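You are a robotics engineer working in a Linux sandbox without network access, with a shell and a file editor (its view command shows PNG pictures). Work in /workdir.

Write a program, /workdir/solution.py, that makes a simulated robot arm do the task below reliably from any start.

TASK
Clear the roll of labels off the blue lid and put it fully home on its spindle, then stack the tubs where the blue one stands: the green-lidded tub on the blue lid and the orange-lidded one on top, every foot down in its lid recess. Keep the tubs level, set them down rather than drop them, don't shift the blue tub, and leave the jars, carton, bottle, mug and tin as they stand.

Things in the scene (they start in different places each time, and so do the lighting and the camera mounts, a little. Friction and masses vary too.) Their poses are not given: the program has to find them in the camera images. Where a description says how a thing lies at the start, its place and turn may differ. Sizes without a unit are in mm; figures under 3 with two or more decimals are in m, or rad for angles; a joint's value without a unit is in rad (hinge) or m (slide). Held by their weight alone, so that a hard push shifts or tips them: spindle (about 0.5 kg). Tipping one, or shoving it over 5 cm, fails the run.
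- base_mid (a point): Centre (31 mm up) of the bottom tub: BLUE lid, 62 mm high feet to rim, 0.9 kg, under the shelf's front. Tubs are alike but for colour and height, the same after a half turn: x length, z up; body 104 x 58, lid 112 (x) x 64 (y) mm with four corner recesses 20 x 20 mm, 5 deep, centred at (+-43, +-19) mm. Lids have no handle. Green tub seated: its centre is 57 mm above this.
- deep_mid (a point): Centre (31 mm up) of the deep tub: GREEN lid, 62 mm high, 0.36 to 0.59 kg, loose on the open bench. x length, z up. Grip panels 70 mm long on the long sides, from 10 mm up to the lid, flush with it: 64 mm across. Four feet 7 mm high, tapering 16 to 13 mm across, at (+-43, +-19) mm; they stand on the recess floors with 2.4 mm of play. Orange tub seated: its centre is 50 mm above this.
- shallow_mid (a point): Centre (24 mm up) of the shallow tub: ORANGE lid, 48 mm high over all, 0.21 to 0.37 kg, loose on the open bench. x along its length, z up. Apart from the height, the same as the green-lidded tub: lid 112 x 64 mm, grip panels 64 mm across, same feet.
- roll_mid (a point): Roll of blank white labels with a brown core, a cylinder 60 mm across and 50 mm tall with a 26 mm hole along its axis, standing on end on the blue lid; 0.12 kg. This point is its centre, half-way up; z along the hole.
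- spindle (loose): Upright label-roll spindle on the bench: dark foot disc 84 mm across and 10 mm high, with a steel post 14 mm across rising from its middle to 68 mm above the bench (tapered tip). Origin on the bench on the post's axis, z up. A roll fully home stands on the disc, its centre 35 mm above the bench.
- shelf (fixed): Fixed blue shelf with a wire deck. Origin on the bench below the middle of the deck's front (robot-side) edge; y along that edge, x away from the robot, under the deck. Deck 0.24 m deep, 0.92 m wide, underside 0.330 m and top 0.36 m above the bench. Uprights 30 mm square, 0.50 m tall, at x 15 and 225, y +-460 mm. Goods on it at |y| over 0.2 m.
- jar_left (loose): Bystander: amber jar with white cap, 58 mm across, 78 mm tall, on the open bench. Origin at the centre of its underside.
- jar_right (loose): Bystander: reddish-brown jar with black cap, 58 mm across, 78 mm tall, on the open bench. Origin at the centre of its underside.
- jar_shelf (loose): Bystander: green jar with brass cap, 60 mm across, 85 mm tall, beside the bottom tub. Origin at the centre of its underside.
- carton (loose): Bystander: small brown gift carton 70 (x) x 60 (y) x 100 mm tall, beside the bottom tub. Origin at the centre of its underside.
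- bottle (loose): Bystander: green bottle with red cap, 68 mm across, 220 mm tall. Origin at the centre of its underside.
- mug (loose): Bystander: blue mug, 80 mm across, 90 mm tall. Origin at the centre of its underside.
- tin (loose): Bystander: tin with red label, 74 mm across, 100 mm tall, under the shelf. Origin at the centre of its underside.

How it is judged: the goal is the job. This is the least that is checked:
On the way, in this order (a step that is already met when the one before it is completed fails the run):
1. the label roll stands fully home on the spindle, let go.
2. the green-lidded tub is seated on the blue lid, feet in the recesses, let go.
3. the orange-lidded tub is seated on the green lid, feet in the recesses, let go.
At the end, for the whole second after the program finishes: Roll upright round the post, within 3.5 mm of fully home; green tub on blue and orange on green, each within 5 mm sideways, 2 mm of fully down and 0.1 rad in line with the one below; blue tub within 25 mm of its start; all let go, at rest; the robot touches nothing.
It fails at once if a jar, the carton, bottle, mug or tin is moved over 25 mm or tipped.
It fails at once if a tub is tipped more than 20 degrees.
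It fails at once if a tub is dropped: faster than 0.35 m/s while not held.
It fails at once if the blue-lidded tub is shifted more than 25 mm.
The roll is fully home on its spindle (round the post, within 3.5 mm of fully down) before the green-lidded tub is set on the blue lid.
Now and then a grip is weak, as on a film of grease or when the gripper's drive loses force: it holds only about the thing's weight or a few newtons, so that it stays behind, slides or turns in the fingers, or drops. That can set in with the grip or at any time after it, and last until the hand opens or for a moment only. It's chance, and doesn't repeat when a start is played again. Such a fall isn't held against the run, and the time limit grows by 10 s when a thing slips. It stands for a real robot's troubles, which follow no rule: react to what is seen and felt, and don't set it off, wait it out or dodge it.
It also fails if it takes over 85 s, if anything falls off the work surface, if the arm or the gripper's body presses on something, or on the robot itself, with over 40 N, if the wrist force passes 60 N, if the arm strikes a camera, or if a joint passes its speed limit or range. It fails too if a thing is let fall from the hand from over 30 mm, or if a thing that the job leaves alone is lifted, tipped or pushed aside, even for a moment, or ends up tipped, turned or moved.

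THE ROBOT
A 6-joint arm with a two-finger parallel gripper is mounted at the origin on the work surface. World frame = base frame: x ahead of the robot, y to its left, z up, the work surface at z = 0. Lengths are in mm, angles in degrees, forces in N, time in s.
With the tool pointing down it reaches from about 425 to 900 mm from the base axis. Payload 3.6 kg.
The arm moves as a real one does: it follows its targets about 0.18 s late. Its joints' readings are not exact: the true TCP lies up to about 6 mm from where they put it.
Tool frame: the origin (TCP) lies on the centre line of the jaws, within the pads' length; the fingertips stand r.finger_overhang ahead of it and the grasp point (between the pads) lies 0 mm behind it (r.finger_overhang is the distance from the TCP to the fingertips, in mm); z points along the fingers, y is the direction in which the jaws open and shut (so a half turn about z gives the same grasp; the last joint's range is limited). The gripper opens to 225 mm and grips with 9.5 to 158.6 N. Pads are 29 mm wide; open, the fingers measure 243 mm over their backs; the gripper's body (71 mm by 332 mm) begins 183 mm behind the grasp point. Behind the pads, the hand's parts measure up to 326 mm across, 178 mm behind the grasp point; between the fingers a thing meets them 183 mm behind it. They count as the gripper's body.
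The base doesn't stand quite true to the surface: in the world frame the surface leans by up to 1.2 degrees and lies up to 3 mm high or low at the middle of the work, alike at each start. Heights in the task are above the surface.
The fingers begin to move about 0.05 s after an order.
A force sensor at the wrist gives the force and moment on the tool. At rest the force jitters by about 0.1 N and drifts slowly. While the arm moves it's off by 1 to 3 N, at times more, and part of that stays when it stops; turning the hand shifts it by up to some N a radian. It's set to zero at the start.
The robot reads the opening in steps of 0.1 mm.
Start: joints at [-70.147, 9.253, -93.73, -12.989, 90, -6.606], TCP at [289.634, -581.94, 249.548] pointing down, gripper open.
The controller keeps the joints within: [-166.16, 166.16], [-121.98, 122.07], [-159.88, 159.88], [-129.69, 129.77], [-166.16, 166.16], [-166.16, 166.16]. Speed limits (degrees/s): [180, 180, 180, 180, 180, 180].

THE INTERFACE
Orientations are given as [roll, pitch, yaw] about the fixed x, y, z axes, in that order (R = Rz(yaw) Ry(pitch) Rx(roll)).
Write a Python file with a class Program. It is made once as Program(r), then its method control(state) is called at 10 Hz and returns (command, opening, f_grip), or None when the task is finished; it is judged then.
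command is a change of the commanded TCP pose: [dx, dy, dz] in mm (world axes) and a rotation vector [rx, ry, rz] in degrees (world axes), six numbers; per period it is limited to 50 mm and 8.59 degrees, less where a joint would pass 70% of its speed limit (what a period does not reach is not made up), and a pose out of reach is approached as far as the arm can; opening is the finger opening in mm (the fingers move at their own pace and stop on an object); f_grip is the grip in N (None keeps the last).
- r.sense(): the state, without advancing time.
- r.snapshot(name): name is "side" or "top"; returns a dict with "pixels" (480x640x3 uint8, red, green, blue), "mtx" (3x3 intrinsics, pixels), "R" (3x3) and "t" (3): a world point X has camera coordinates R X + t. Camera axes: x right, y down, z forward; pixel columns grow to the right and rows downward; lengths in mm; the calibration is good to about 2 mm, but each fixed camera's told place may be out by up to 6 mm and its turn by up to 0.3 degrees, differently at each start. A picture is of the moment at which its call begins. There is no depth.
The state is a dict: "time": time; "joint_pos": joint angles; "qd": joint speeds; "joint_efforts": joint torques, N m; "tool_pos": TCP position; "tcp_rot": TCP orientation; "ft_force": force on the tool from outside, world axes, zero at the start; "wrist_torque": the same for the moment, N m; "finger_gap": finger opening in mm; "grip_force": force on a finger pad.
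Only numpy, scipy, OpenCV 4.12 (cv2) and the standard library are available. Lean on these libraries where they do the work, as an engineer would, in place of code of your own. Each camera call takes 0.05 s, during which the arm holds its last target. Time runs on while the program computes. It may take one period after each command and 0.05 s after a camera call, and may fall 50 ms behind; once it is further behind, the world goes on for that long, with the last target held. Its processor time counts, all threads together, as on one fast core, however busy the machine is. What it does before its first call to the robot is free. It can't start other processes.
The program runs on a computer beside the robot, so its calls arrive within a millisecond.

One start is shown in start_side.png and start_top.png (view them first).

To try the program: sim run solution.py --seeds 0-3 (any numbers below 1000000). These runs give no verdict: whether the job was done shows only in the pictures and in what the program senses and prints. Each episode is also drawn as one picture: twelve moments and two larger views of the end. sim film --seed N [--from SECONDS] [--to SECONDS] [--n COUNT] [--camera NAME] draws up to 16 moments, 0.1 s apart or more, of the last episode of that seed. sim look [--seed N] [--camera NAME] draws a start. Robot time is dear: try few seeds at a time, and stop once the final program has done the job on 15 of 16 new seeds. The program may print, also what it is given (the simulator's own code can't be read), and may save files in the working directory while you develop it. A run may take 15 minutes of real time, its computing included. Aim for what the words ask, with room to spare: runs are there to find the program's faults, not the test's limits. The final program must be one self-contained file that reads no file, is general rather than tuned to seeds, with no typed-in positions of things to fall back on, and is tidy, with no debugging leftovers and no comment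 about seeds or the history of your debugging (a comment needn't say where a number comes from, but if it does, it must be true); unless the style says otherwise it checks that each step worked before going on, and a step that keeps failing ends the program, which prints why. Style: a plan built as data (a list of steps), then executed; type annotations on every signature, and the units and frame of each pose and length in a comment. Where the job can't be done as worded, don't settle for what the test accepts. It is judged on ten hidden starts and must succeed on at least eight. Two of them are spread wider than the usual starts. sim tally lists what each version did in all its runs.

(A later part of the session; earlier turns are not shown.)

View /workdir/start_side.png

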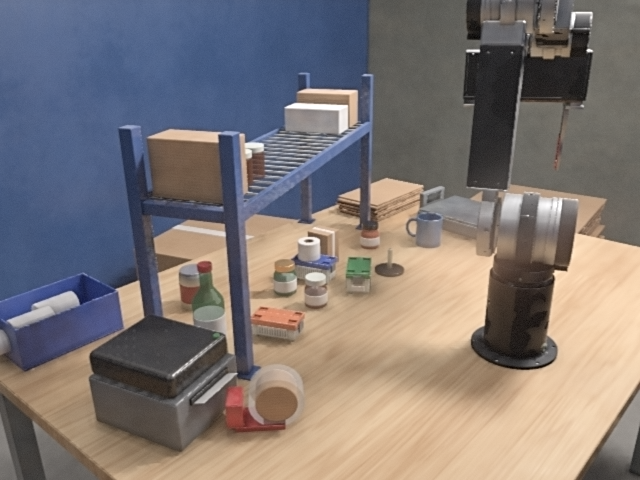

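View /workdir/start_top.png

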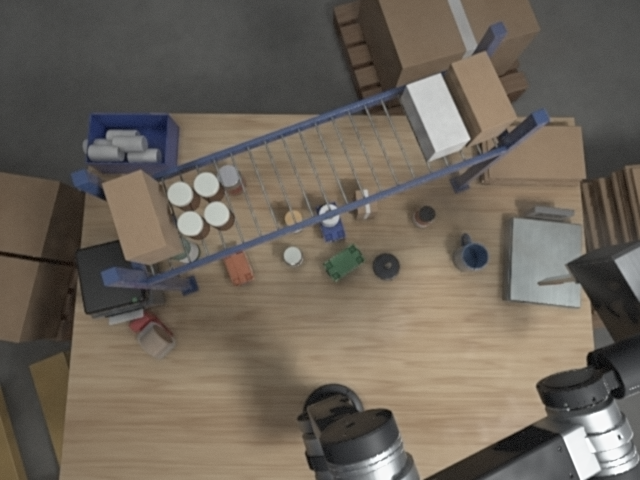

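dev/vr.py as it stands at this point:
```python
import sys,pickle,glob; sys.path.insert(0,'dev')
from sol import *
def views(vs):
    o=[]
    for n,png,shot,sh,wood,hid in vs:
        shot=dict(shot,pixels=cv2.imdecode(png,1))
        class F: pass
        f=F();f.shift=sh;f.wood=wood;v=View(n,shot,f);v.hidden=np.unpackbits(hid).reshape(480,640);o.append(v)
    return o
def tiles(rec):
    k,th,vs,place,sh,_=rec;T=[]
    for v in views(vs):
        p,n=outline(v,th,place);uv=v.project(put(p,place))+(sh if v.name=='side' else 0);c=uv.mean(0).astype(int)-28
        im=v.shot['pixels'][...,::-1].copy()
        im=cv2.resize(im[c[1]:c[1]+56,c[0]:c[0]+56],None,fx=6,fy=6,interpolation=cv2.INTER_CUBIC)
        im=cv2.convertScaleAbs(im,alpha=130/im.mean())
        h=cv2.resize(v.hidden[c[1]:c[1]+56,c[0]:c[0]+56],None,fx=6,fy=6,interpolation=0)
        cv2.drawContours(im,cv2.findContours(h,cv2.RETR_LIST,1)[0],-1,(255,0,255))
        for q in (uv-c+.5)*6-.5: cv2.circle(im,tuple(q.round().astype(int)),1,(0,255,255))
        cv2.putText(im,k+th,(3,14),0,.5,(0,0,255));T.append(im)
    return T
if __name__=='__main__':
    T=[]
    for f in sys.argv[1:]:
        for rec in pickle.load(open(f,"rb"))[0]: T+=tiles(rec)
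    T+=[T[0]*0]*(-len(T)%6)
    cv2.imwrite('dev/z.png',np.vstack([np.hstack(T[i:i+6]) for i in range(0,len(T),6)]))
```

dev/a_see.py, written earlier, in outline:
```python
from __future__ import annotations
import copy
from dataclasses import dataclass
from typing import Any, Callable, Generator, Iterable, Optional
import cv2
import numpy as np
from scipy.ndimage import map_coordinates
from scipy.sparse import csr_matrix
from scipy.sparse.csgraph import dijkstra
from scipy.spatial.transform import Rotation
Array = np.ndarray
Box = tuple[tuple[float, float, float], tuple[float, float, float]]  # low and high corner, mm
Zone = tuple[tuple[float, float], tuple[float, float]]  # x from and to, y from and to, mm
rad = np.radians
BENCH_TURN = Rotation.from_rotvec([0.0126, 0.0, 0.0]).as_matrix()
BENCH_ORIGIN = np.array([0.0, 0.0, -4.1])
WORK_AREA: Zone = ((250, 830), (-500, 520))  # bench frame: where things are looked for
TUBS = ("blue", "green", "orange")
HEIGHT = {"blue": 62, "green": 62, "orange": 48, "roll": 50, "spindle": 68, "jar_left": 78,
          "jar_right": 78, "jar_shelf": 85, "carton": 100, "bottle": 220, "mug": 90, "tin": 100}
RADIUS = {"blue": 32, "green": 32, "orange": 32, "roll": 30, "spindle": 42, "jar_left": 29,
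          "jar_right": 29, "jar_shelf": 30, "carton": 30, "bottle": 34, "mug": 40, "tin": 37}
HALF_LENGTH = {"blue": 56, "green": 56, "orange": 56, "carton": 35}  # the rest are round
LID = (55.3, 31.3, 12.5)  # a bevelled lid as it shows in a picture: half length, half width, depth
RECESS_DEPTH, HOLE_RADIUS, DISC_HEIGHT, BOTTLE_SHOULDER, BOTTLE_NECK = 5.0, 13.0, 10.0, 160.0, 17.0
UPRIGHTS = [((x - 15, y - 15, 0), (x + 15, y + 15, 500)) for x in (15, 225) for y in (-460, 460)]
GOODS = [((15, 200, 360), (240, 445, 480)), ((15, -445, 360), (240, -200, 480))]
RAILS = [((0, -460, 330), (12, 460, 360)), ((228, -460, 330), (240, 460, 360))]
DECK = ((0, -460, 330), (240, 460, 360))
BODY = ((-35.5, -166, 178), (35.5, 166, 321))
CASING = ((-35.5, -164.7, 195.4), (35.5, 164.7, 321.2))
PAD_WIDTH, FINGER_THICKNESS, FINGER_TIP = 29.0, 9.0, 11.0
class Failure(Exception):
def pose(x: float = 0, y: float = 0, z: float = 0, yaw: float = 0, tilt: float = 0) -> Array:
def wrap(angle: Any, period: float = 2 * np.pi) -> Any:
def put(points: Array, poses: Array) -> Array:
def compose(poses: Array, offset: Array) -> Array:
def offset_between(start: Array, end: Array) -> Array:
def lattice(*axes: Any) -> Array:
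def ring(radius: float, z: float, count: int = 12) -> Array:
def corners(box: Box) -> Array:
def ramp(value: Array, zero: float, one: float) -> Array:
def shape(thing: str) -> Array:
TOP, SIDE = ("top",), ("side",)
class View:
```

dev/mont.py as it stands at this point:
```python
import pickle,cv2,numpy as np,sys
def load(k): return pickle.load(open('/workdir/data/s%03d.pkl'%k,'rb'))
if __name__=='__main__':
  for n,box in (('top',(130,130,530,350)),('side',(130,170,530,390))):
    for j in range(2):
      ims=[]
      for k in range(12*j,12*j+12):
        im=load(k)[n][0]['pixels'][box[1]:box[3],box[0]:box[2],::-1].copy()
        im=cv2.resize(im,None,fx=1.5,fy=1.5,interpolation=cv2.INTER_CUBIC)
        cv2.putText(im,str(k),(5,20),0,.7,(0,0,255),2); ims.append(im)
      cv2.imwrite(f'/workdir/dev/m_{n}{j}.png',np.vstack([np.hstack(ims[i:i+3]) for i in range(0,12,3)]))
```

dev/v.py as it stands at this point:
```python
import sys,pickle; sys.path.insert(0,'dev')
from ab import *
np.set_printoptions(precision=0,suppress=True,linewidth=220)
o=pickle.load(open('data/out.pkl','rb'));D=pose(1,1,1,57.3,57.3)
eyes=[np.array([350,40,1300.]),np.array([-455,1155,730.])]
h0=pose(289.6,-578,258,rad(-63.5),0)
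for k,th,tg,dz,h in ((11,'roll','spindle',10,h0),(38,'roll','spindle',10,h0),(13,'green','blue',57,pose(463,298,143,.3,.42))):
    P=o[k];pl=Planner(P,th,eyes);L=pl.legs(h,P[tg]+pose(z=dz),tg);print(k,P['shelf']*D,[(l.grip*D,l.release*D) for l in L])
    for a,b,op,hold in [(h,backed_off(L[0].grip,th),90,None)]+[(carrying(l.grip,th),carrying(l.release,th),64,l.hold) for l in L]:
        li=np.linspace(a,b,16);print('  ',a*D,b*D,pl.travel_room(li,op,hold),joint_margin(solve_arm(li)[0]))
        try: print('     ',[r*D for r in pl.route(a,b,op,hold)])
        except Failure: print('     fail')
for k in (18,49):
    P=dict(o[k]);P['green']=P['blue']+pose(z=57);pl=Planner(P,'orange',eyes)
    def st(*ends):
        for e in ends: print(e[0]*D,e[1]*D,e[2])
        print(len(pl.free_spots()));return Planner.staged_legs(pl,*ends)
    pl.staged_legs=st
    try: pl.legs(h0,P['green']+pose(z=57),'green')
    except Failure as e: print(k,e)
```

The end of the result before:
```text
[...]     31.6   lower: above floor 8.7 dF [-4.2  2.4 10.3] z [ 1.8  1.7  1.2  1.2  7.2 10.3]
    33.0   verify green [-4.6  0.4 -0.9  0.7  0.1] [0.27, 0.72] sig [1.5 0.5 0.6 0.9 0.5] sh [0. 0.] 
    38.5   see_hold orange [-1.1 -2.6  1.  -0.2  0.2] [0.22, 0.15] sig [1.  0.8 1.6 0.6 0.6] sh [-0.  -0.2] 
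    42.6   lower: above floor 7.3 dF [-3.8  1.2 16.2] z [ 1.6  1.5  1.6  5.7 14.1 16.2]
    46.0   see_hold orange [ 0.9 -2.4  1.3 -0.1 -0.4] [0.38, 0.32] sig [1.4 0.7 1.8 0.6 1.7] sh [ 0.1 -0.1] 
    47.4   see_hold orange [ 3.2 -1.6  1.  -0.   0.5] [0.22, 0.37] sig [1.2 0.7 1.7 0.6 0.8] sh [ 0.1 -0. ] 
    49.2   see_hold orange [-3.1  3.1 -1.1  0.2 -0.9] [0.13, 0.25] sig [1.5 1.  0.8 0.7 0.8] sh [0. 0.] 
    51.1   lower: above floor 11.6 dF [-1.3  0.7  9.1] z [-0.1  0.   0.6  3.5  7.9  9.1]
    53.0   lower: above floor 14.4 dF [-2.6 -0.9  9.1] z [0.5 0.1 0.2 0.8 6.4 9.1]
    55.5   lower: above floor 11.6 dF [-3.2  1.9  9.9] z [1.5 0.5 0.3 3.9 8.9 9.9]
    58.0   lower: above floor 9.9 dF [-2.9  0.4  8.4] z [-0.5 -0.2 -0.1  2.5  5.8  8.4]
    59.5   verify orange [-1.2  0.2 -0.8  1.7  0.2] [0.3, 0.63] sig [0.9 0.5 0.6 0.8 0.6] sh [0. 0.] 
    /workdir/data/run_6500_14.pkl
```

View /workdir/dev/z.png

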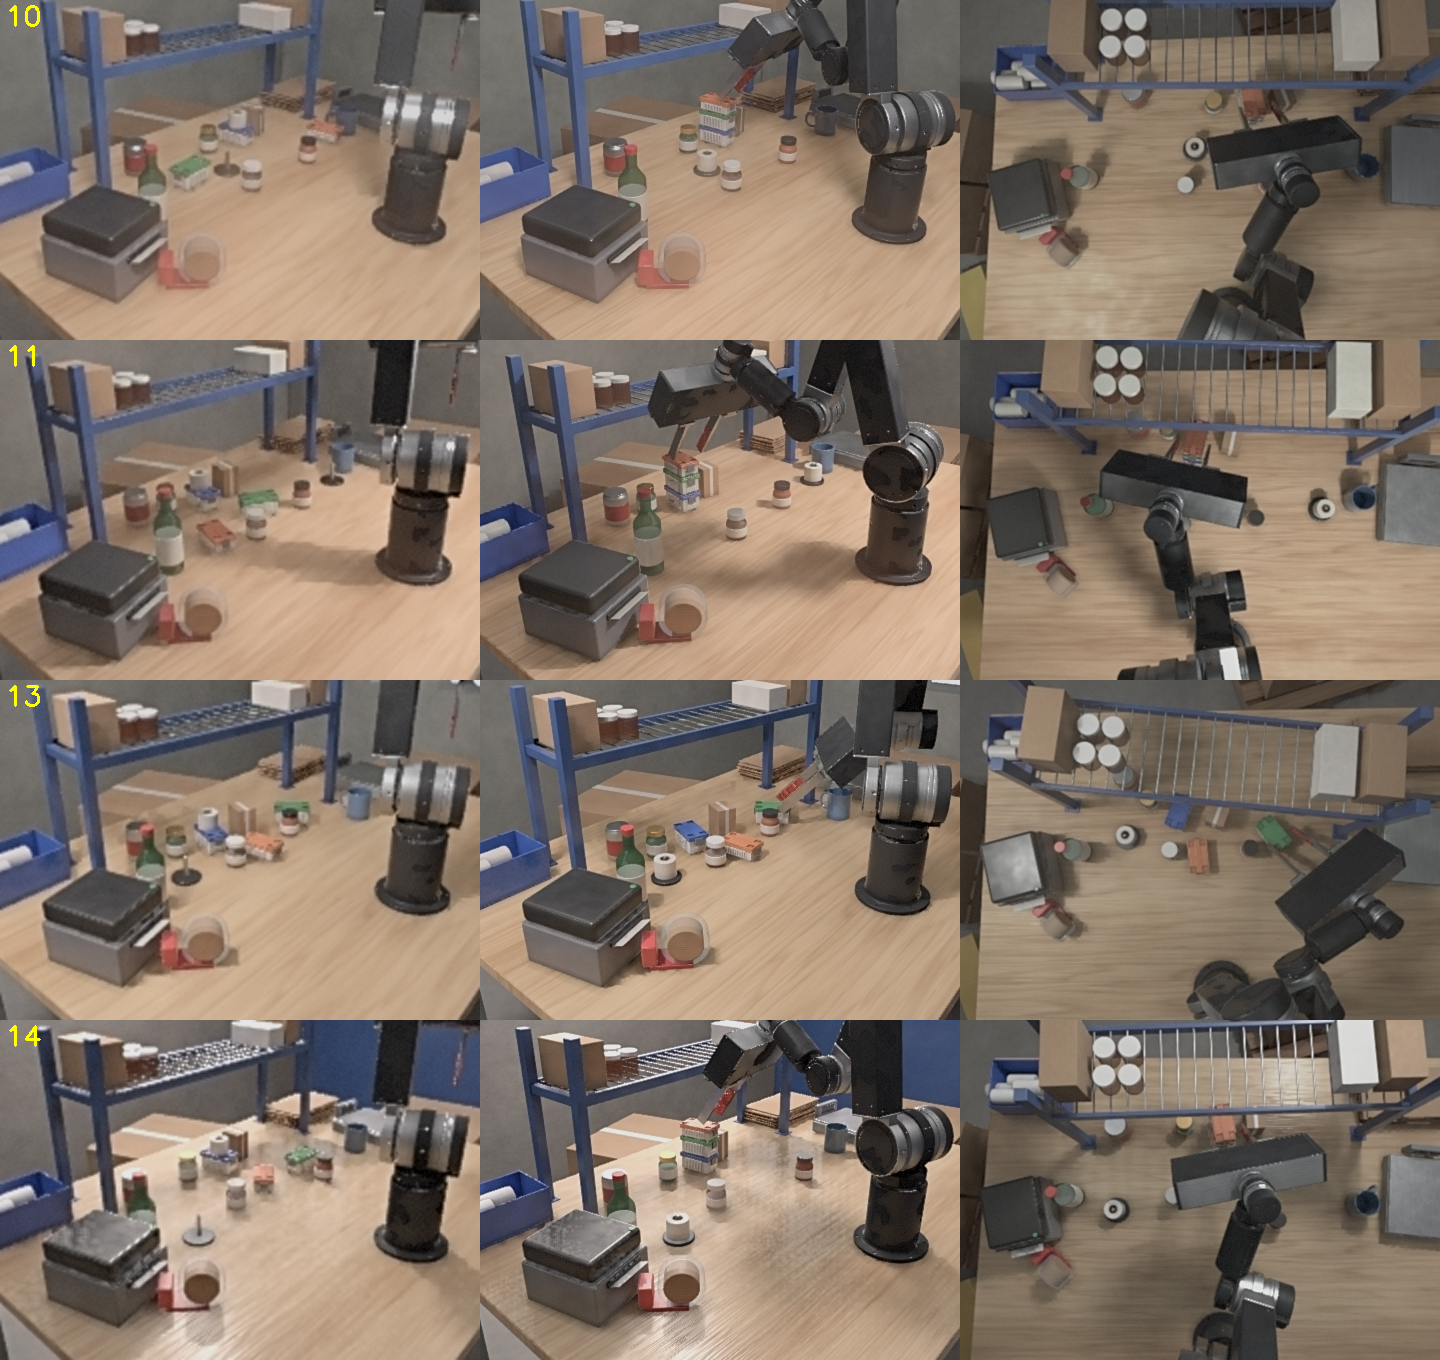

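```bash
cd /workdir; export OMP_NUM_THREADS=1 OPENBLAS_NUM_THREADS=1; grep -A22 'seed 13: ' dev/log.txt | cut -c1-300; awk '/seed 10: /,/seed 11: /' dev/log.txt | grep -E 'look hand'; awk '/seed 14: /,0' dev/log.txt | grep -E 'look hand|locate|LEGS' | cut -c1-250; python3 dev/vr.py data/run_6500_14.pkl; sim film --seed 13 --from 17.5 --to 19.86 --n 4 --camera top
```

View /workdir/dev/z.png

```text
seed 13: stopped at 19.86 s: the arm or the gripper's body pressed on something with over 40 N (gripper body/arm wrist3 on shelf_c0) (19.86 s, 1.46 s of it while the program computed)
  peaks (forces smoothed over 0.04 s; joint_speed as a share of its limit): {'wrist_N': 57.97, 'joint_speed': 0.44}
  printed:
    0.0 LEGS roll [(([598.6, 133.1,  90. ,  -6.6,  24. ]), ([507.7, 311.7,  38. ,  16.8,  24. ]), ([  0.,   0., -28.,   0., -24.]))]
    3.6   look hand [ 4.9  4.4  0.  -0.3  0. ] [0.74] sig [0.2 0.3 0.  0.1 0. ] sh [0. 0.] 
    6.2   see_hold roll [-2.2  2.3  0.6 -0.   0.3] [0.23, 0.1] sig [1.8 0.5 1.6 0.7 1.9] sh [ 0.1 -0.1] 
    7.4   locate_target spindle [ 0.3 -0.2  0.  -0.2 -0. ] [0.69, 0.57] sig [0.6 0.6 0.  4.6 0. ] sh [ 0.6 -0.1] 
    7.4   locate_target spindle [ 5.5  0.6 -0.  -0.3 -0. ] [0.69, 0.6] sig [0.6 0.6 0.  4.6 0. ] sh [0.7 0.6] 
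    8.5   see_hold roll [ 0.1  2.9  2.3  0.  -1. ] [0.48, 0.13] sig [1.4 0.4 1.  0.7 1.8] sh [ 0. -0.] 
    12.5   lower: above floor 7.5 dF [-3.9 -1.6 11.9] z [-0.2 -0.1  0.2  4.  10.2 11.9]
    14.5   look hand [0.3 2.2 0.  0.  0. ] [0.57] sig [0.2 0.3 0.  0.1 0. ] sh [0. 0.] 
    14.5   verify roll [ 0.3 -0.1  1.3 -0.1 -1.1] [0.76, 0.76] sig [0.7 0.4 0.5 2.8 0.8] sh [0.1 0. ] 
    14.5 s: roll is on spindle: 0.3 mm aside, 0.9 mm high, 76% of its outline seen.
    14.5 LEGS green [(([ 510.6, -172.3,   32. ,   37.9,   45. ]), ([ 315.5, -167. ,   32. ,   80. ,   45. ]), ([ -3.,   0., -32.,   0., -45.])), (([ 315.5, -167. ,   32. ,   80. ,   31.5]), ([588.6, 134.3,  89. , -19.4,  31.5]), ([ -3. ,   0. , -32. ,   0. , -31.5]))]
    18.9   look hand [-0.4 -1.2  0.  -0.1 -0. ] [0.56] sig [0.2 0.4 0.  0.1 0. ] sh [0. 0.] 
seed 14: ran (60.83 s, 1.83 s of it while the program computed)
  peaks (forces smoothed over 0.04 s; joint_speed as a share of its limit): {'wrist_N': 14.12, 'joint_speed': 0.51}
  printed:
    0.0 LEGS roll [(([678. ,   8.6,  90. ,   0.6,  24. ]), ([413.7, 351. ,  38. , -93.9,  24. ]), ([  0.,   0., -28.,   0., -24.]))]
    3.6   look hand [1.4 7.2 0.  0.2 0. ] [0.53] sig [0.2 0.4 0.  0.1 0. ] sh [0. 0.] 
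    6.2   see_hold roll [-0.7 -0.1  1.4  0.   0.1] [0.27, 0.12] sig [1.7 0.6 1.7 0.7 2. ] sh [-0.1 -0.2] 
    8.8   locate_target spindle [ 0.   0.   0.   0.1 -0. ] [1.0, 0.76] sig [0.4 0.4 0.  4.6 0. ] sh [ 0.2 -1.1] 
    8.8   locate_target spindle [-2.7  1.3  0.   0.1 -0. ] [1.0, 0.67] sig [0.4 0.4 0.  4.6 0. ] sh [ 0.2 -1.2] 
    3.3   look hand [-2.4  1.2  0.  -0.1 -0. ] [0.81] sig [0.2 0.3 0.  0.1 0. ] sh [0. 0.] 
    13.3   look hand [-0.7  1.3  0.   0.   0. ] [0.66] sig [0.2 0.3 0.  0.1 0. ] sh [0. 0.] 
    15.3   look hand [ 0.4 -1.3  0.  -0.1 -0. ] [0.58] sig [0.2 0.2 0.  0.1 0. ] sh [0. 0.] 
    21.2   look hand [-0.2  0.1  0.  -0.1 -0. ] [0.6] sig [0.2 0.2 0.  0.1 0. ] sh [0. 0.] 
    24.3   look hand [-3.2  0.9 -0.   0.   0. ] [0.12] sig [0.8 0.5 0.  0.2 0. ] sh [0. 0.] 
    27.7   look hand [ 0.  -0.1  0.  -0.  -0. ] [0.61] sig [0.2 0.2 0.  0.1 0. ] sh [0. 0.] 
    38.0   look hand [ 0.2 -0.1  0.  -0.1  0. ] [0.75] sig [0.1 0.3 0.  0.1 0. ] sh [0. 0.] 
    49.6   look hand [-0.6 -1.2 -0.  -0.2 -0. ] [0.77] sig [0.1 0.3 0.  0.1 0. ] sh [0. 0.] 
    52.1   look hand [ 2.1 -4.  -0.   0.  -0. ] [0.44] sig [0.3 0.5 0.  0.1 0. ] sh [0. 0.] 
    69.9   look hand [-1.8  3.6 -0.  -0.1  0. ] [0.73] sig [0.1 0.3 0.  0.1 0. ] sh [0. 0.] 
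    0.0 LEGS roll [(([678. ,   8.6,  90. ,   0.6,  24. ]), ([413.7, 351. ,  38. , -93.9,  24. ]), ([  0.,   0., -28.,   0., -24.]))]
    3.6   look hand [1.4 7.2 0.  0.2 0. ] [0.53] sig [0.2 0.4 0.  0.1 0. ] sh [0. 0.] 
    8.8   locate_target spindle [ 0.   0.   0.   0.1 -0. ] [1.0, 0.76] sig [0.4 0.4 0.  4.6 0. ] sh [ 0.2 -1.1] 
    8.8   locate_target spindle [-2.7  1.3  0.   0.1 -0. ] [1.0, 0.67] sig [0.4 0.4 0.  4.6 0. ] sh [ 0.2 -1.2] 
    15.6   look hand [ 0.5 -2.3  0.   0.  -0. ] [0.54] sig [0.3 0.4 0.  0.2 0. ] sh [0. 0.] 
    15.6 LEGS green [(([ 474.4, -171.4,   32. ,   90.7,   31.5]), ([680.5,   9.3,  89. ,  10.4,  31.5]), ([ -3. ,   0. , -32. ,   0. , -31.5]))]
    20.7   look hand [-0.8 -2.5  0.   0.2  0. ] [0.38] sig [0.2 0.5 0.  0.1 0. ] sh [0. 0.] 
    26.5   locate_target blue [ 0.3 -1.7  0.  -0.   0. ] [0.48, 0.77] sig [0.8 0.5 0.  0.7 0. ] sh [-0.3 -1. ] 
    26.5   locate_target blue [ 6.3 -0.8  0.  -0.  -0. ] [0.5, 0.73] sig [0.9 0.4 0.  0.7 0. ] sh [ 0.3 -1.3] 
    33.0   look hand [ 0.4  0.7  0.   0.3 -0. ] [0.73] sig [0.2 0.3 0.  0.1 0. ] sh [0. 0.] 
    33.0 LEGS orange [(([491.2,   3. ,  27. , -47.5,  10. ]), ([ 562.8, -169. ,   27. ,   20. ,   10. ]), ([ -3.,   0., -27.,   0., -10.])), (([ 554.4, -172.1,   27. ,   20. ,   33. ]), ([667.7,   5.5, 141. ,  11.1,  33. ]), ([  6.,   0., -27.,   0.,
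    35.0   look hand [-0.5  1.  -0.   0.4  0. ] [0.47] sig [0.2 0.4 0.  0.1 0. ] sh [0. 0.] 
    47.4   locate_target green [ 2.4  0.1  0.   0.5 -0. ] [0.32, 0.87] sig [1.  0.5 0.  0.9 0. ] sh [ 0.4 -0.6] 
    47.4   locate_target green [ 6.  -1.   0.  -2.2  0. ] [0.32, 0.87] sig [1.  0.5 0.  0.9 0. ] sh [ 0.3 -0.6] 
    59.5   look hand [-0.7 -1.1  0.   0.3 -0. ] [0.79] sig [0.2 0.3 0.  0.1 0. ] sh [0. 0.] 
picture: /workdir/pics/part_2_13.png
```

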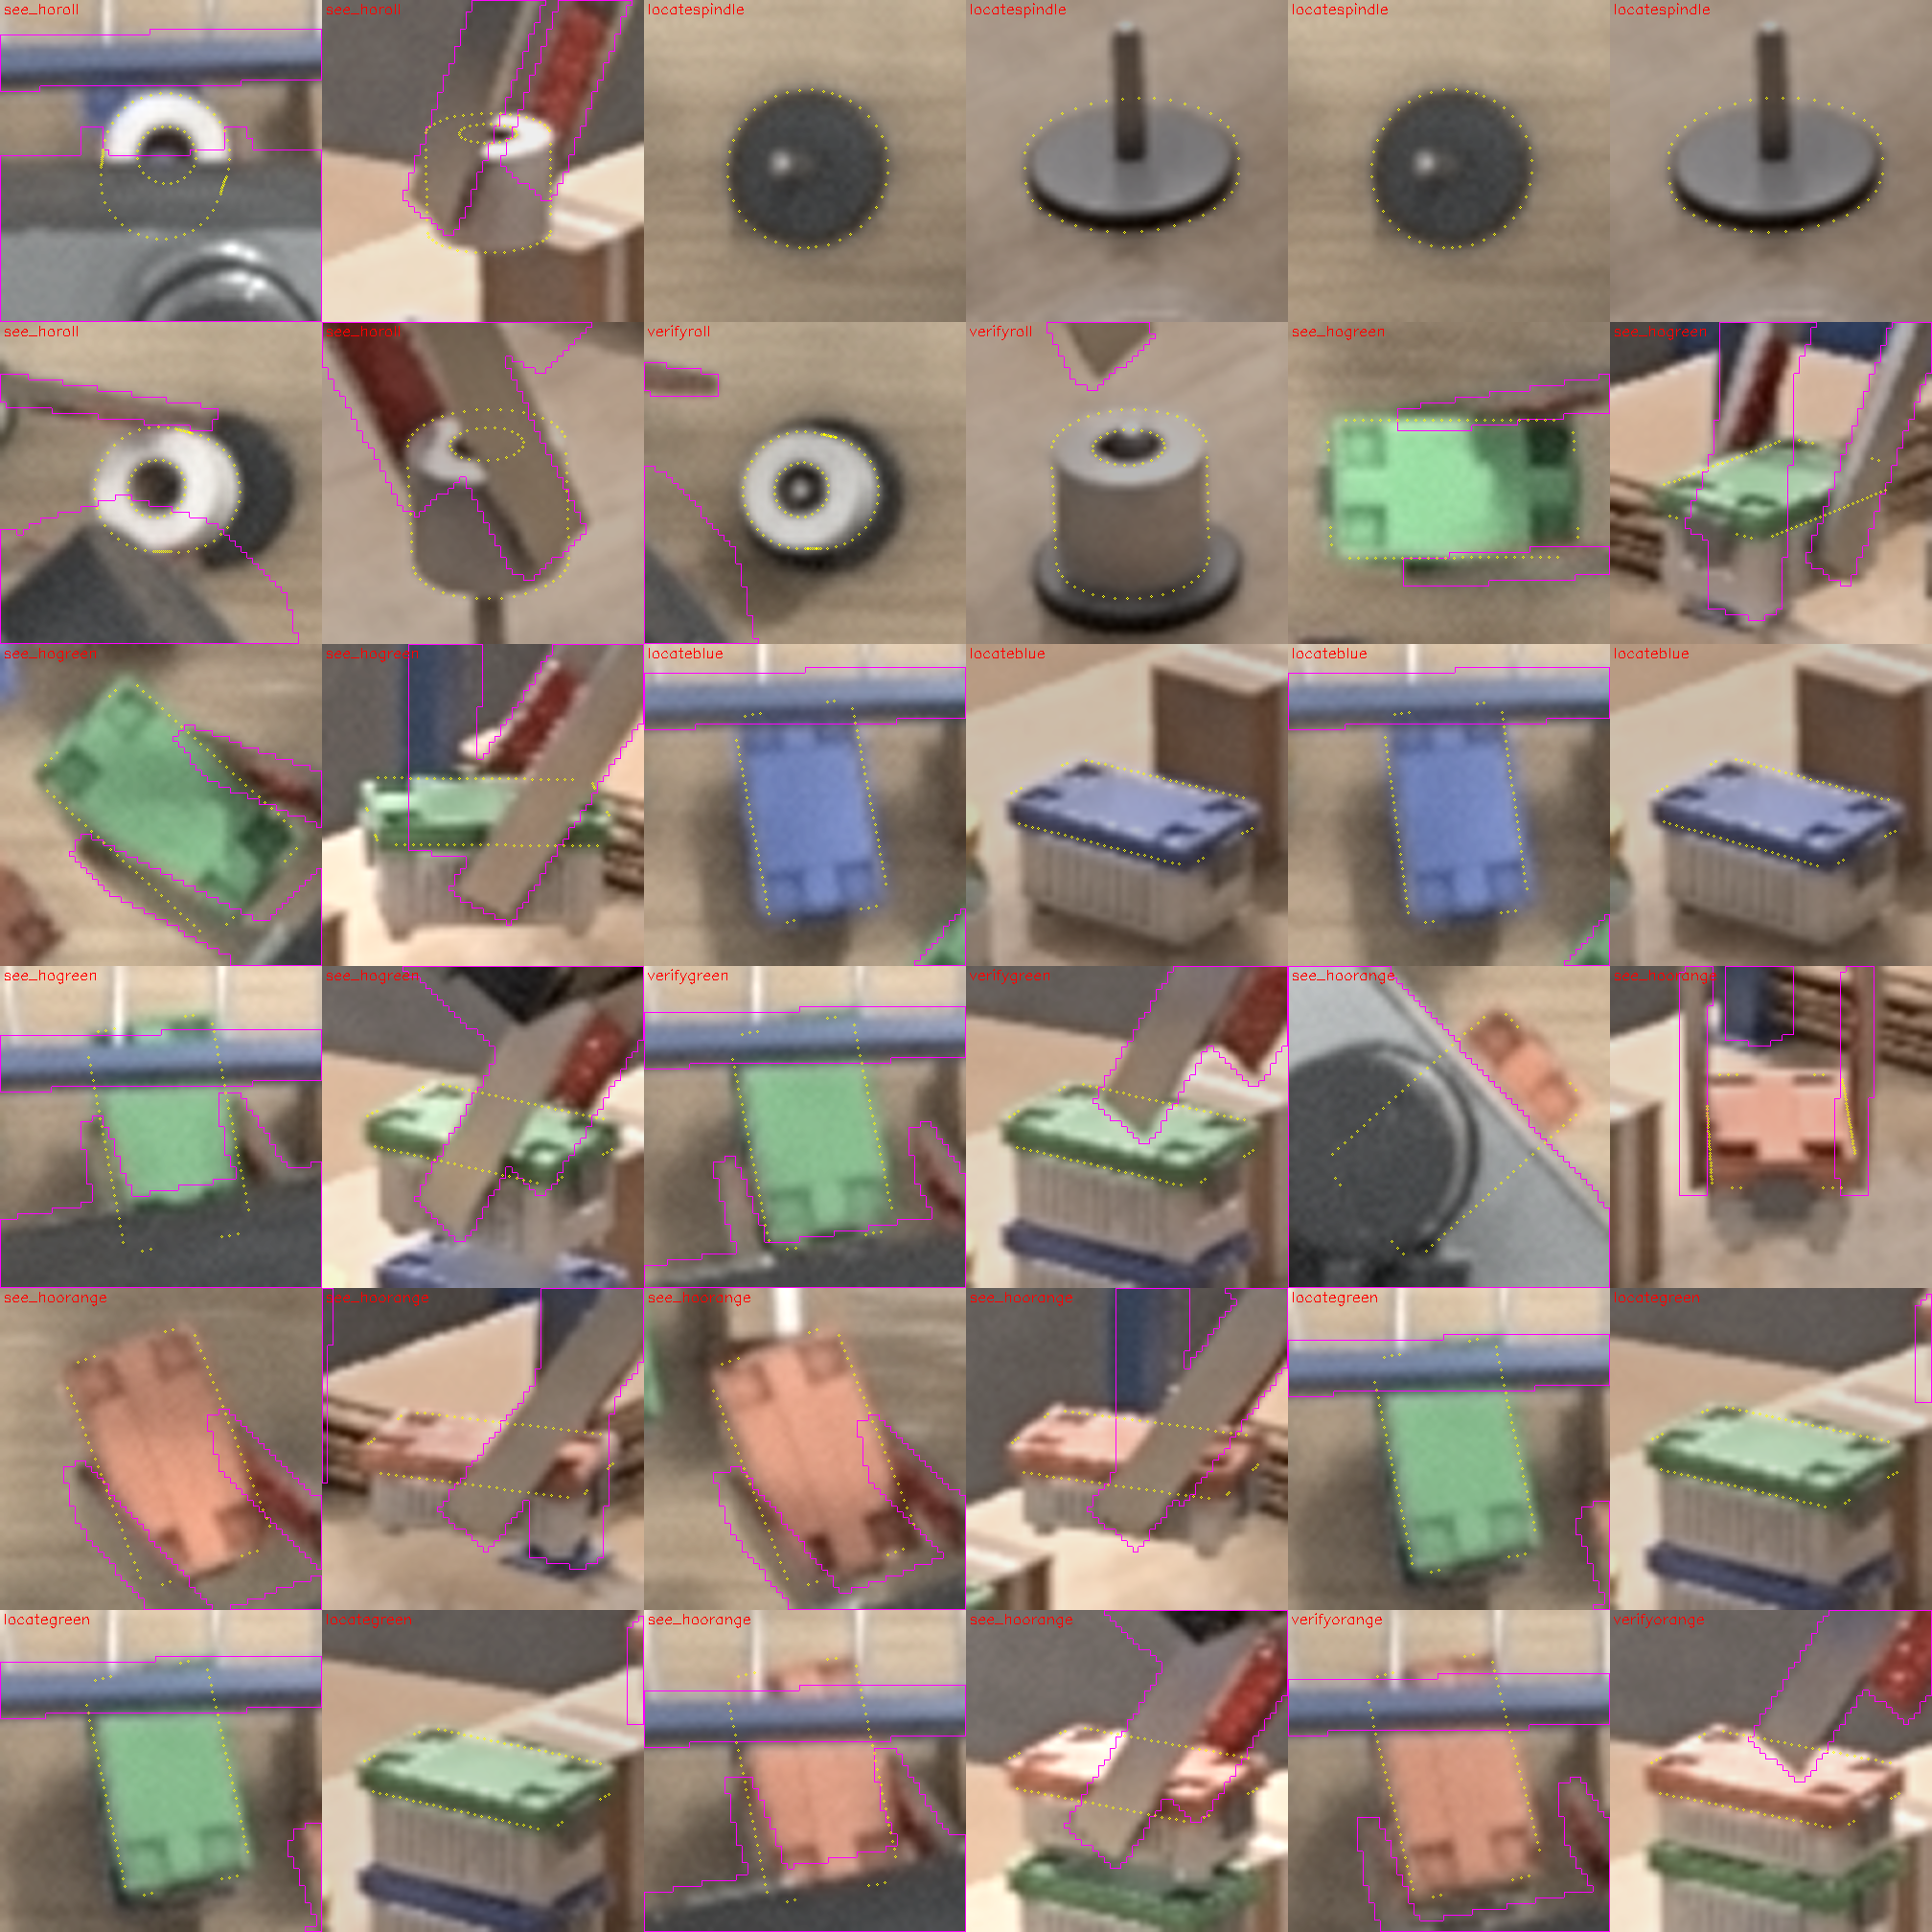

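```bash
cd /workdir; export OMP_NUM_THREADS=1 OPENBLAS_NUM_THREADS=1; cat > dev/sv.py <<'E'
import sys,pickle; sys.path.insert(0,'dev')
from a_see import *
from mont import load
o=pickle.load(open('data/out.pkl','rb'));R=[]
for k in map(int,sys.argv[1:]):
    d=load(k);T=[];sh=o[k]['shelf']
    for n,y,z in (('top',-460,250),('top',460,250),('side',-460,250),('side',460,250)):
        v=View(n,d[n][0]);S=3 if n=='top' else 2;w=480//S
        c=np.clip(v.project(put(np.array([[15.,y,z]]),sh))[0].astype(int)-w//2,0,(640-w,480-w))
        im=cv2.resize(d[n][0]['pixels'][c[1]:c[1]+w,c[0]:c[0]+w,::-1],None,fx=S,fy=S,interpolation=cv2.INTER_CUBIC);im=cv2.convertScaleAbs(im,alpha=120/im.mean())
        for s in shelf_solids(sh):
            h=cv2.convexHull((((v.project(s)-c+.5)*S-.5)*16).astype(np.int32));cv2.polylines(im,[h],True,(0,255,255),1,cv2.LINE_AA,4)
        T.append(im)
    R.append(np.hstack(T))
cv2.imwrite('dev/z.png',np.vstack(R))
E
python3 dev/sv.py 13 18 46
```

View /workdir/dev/z.png

View /workdir/pics/part_2_13.png

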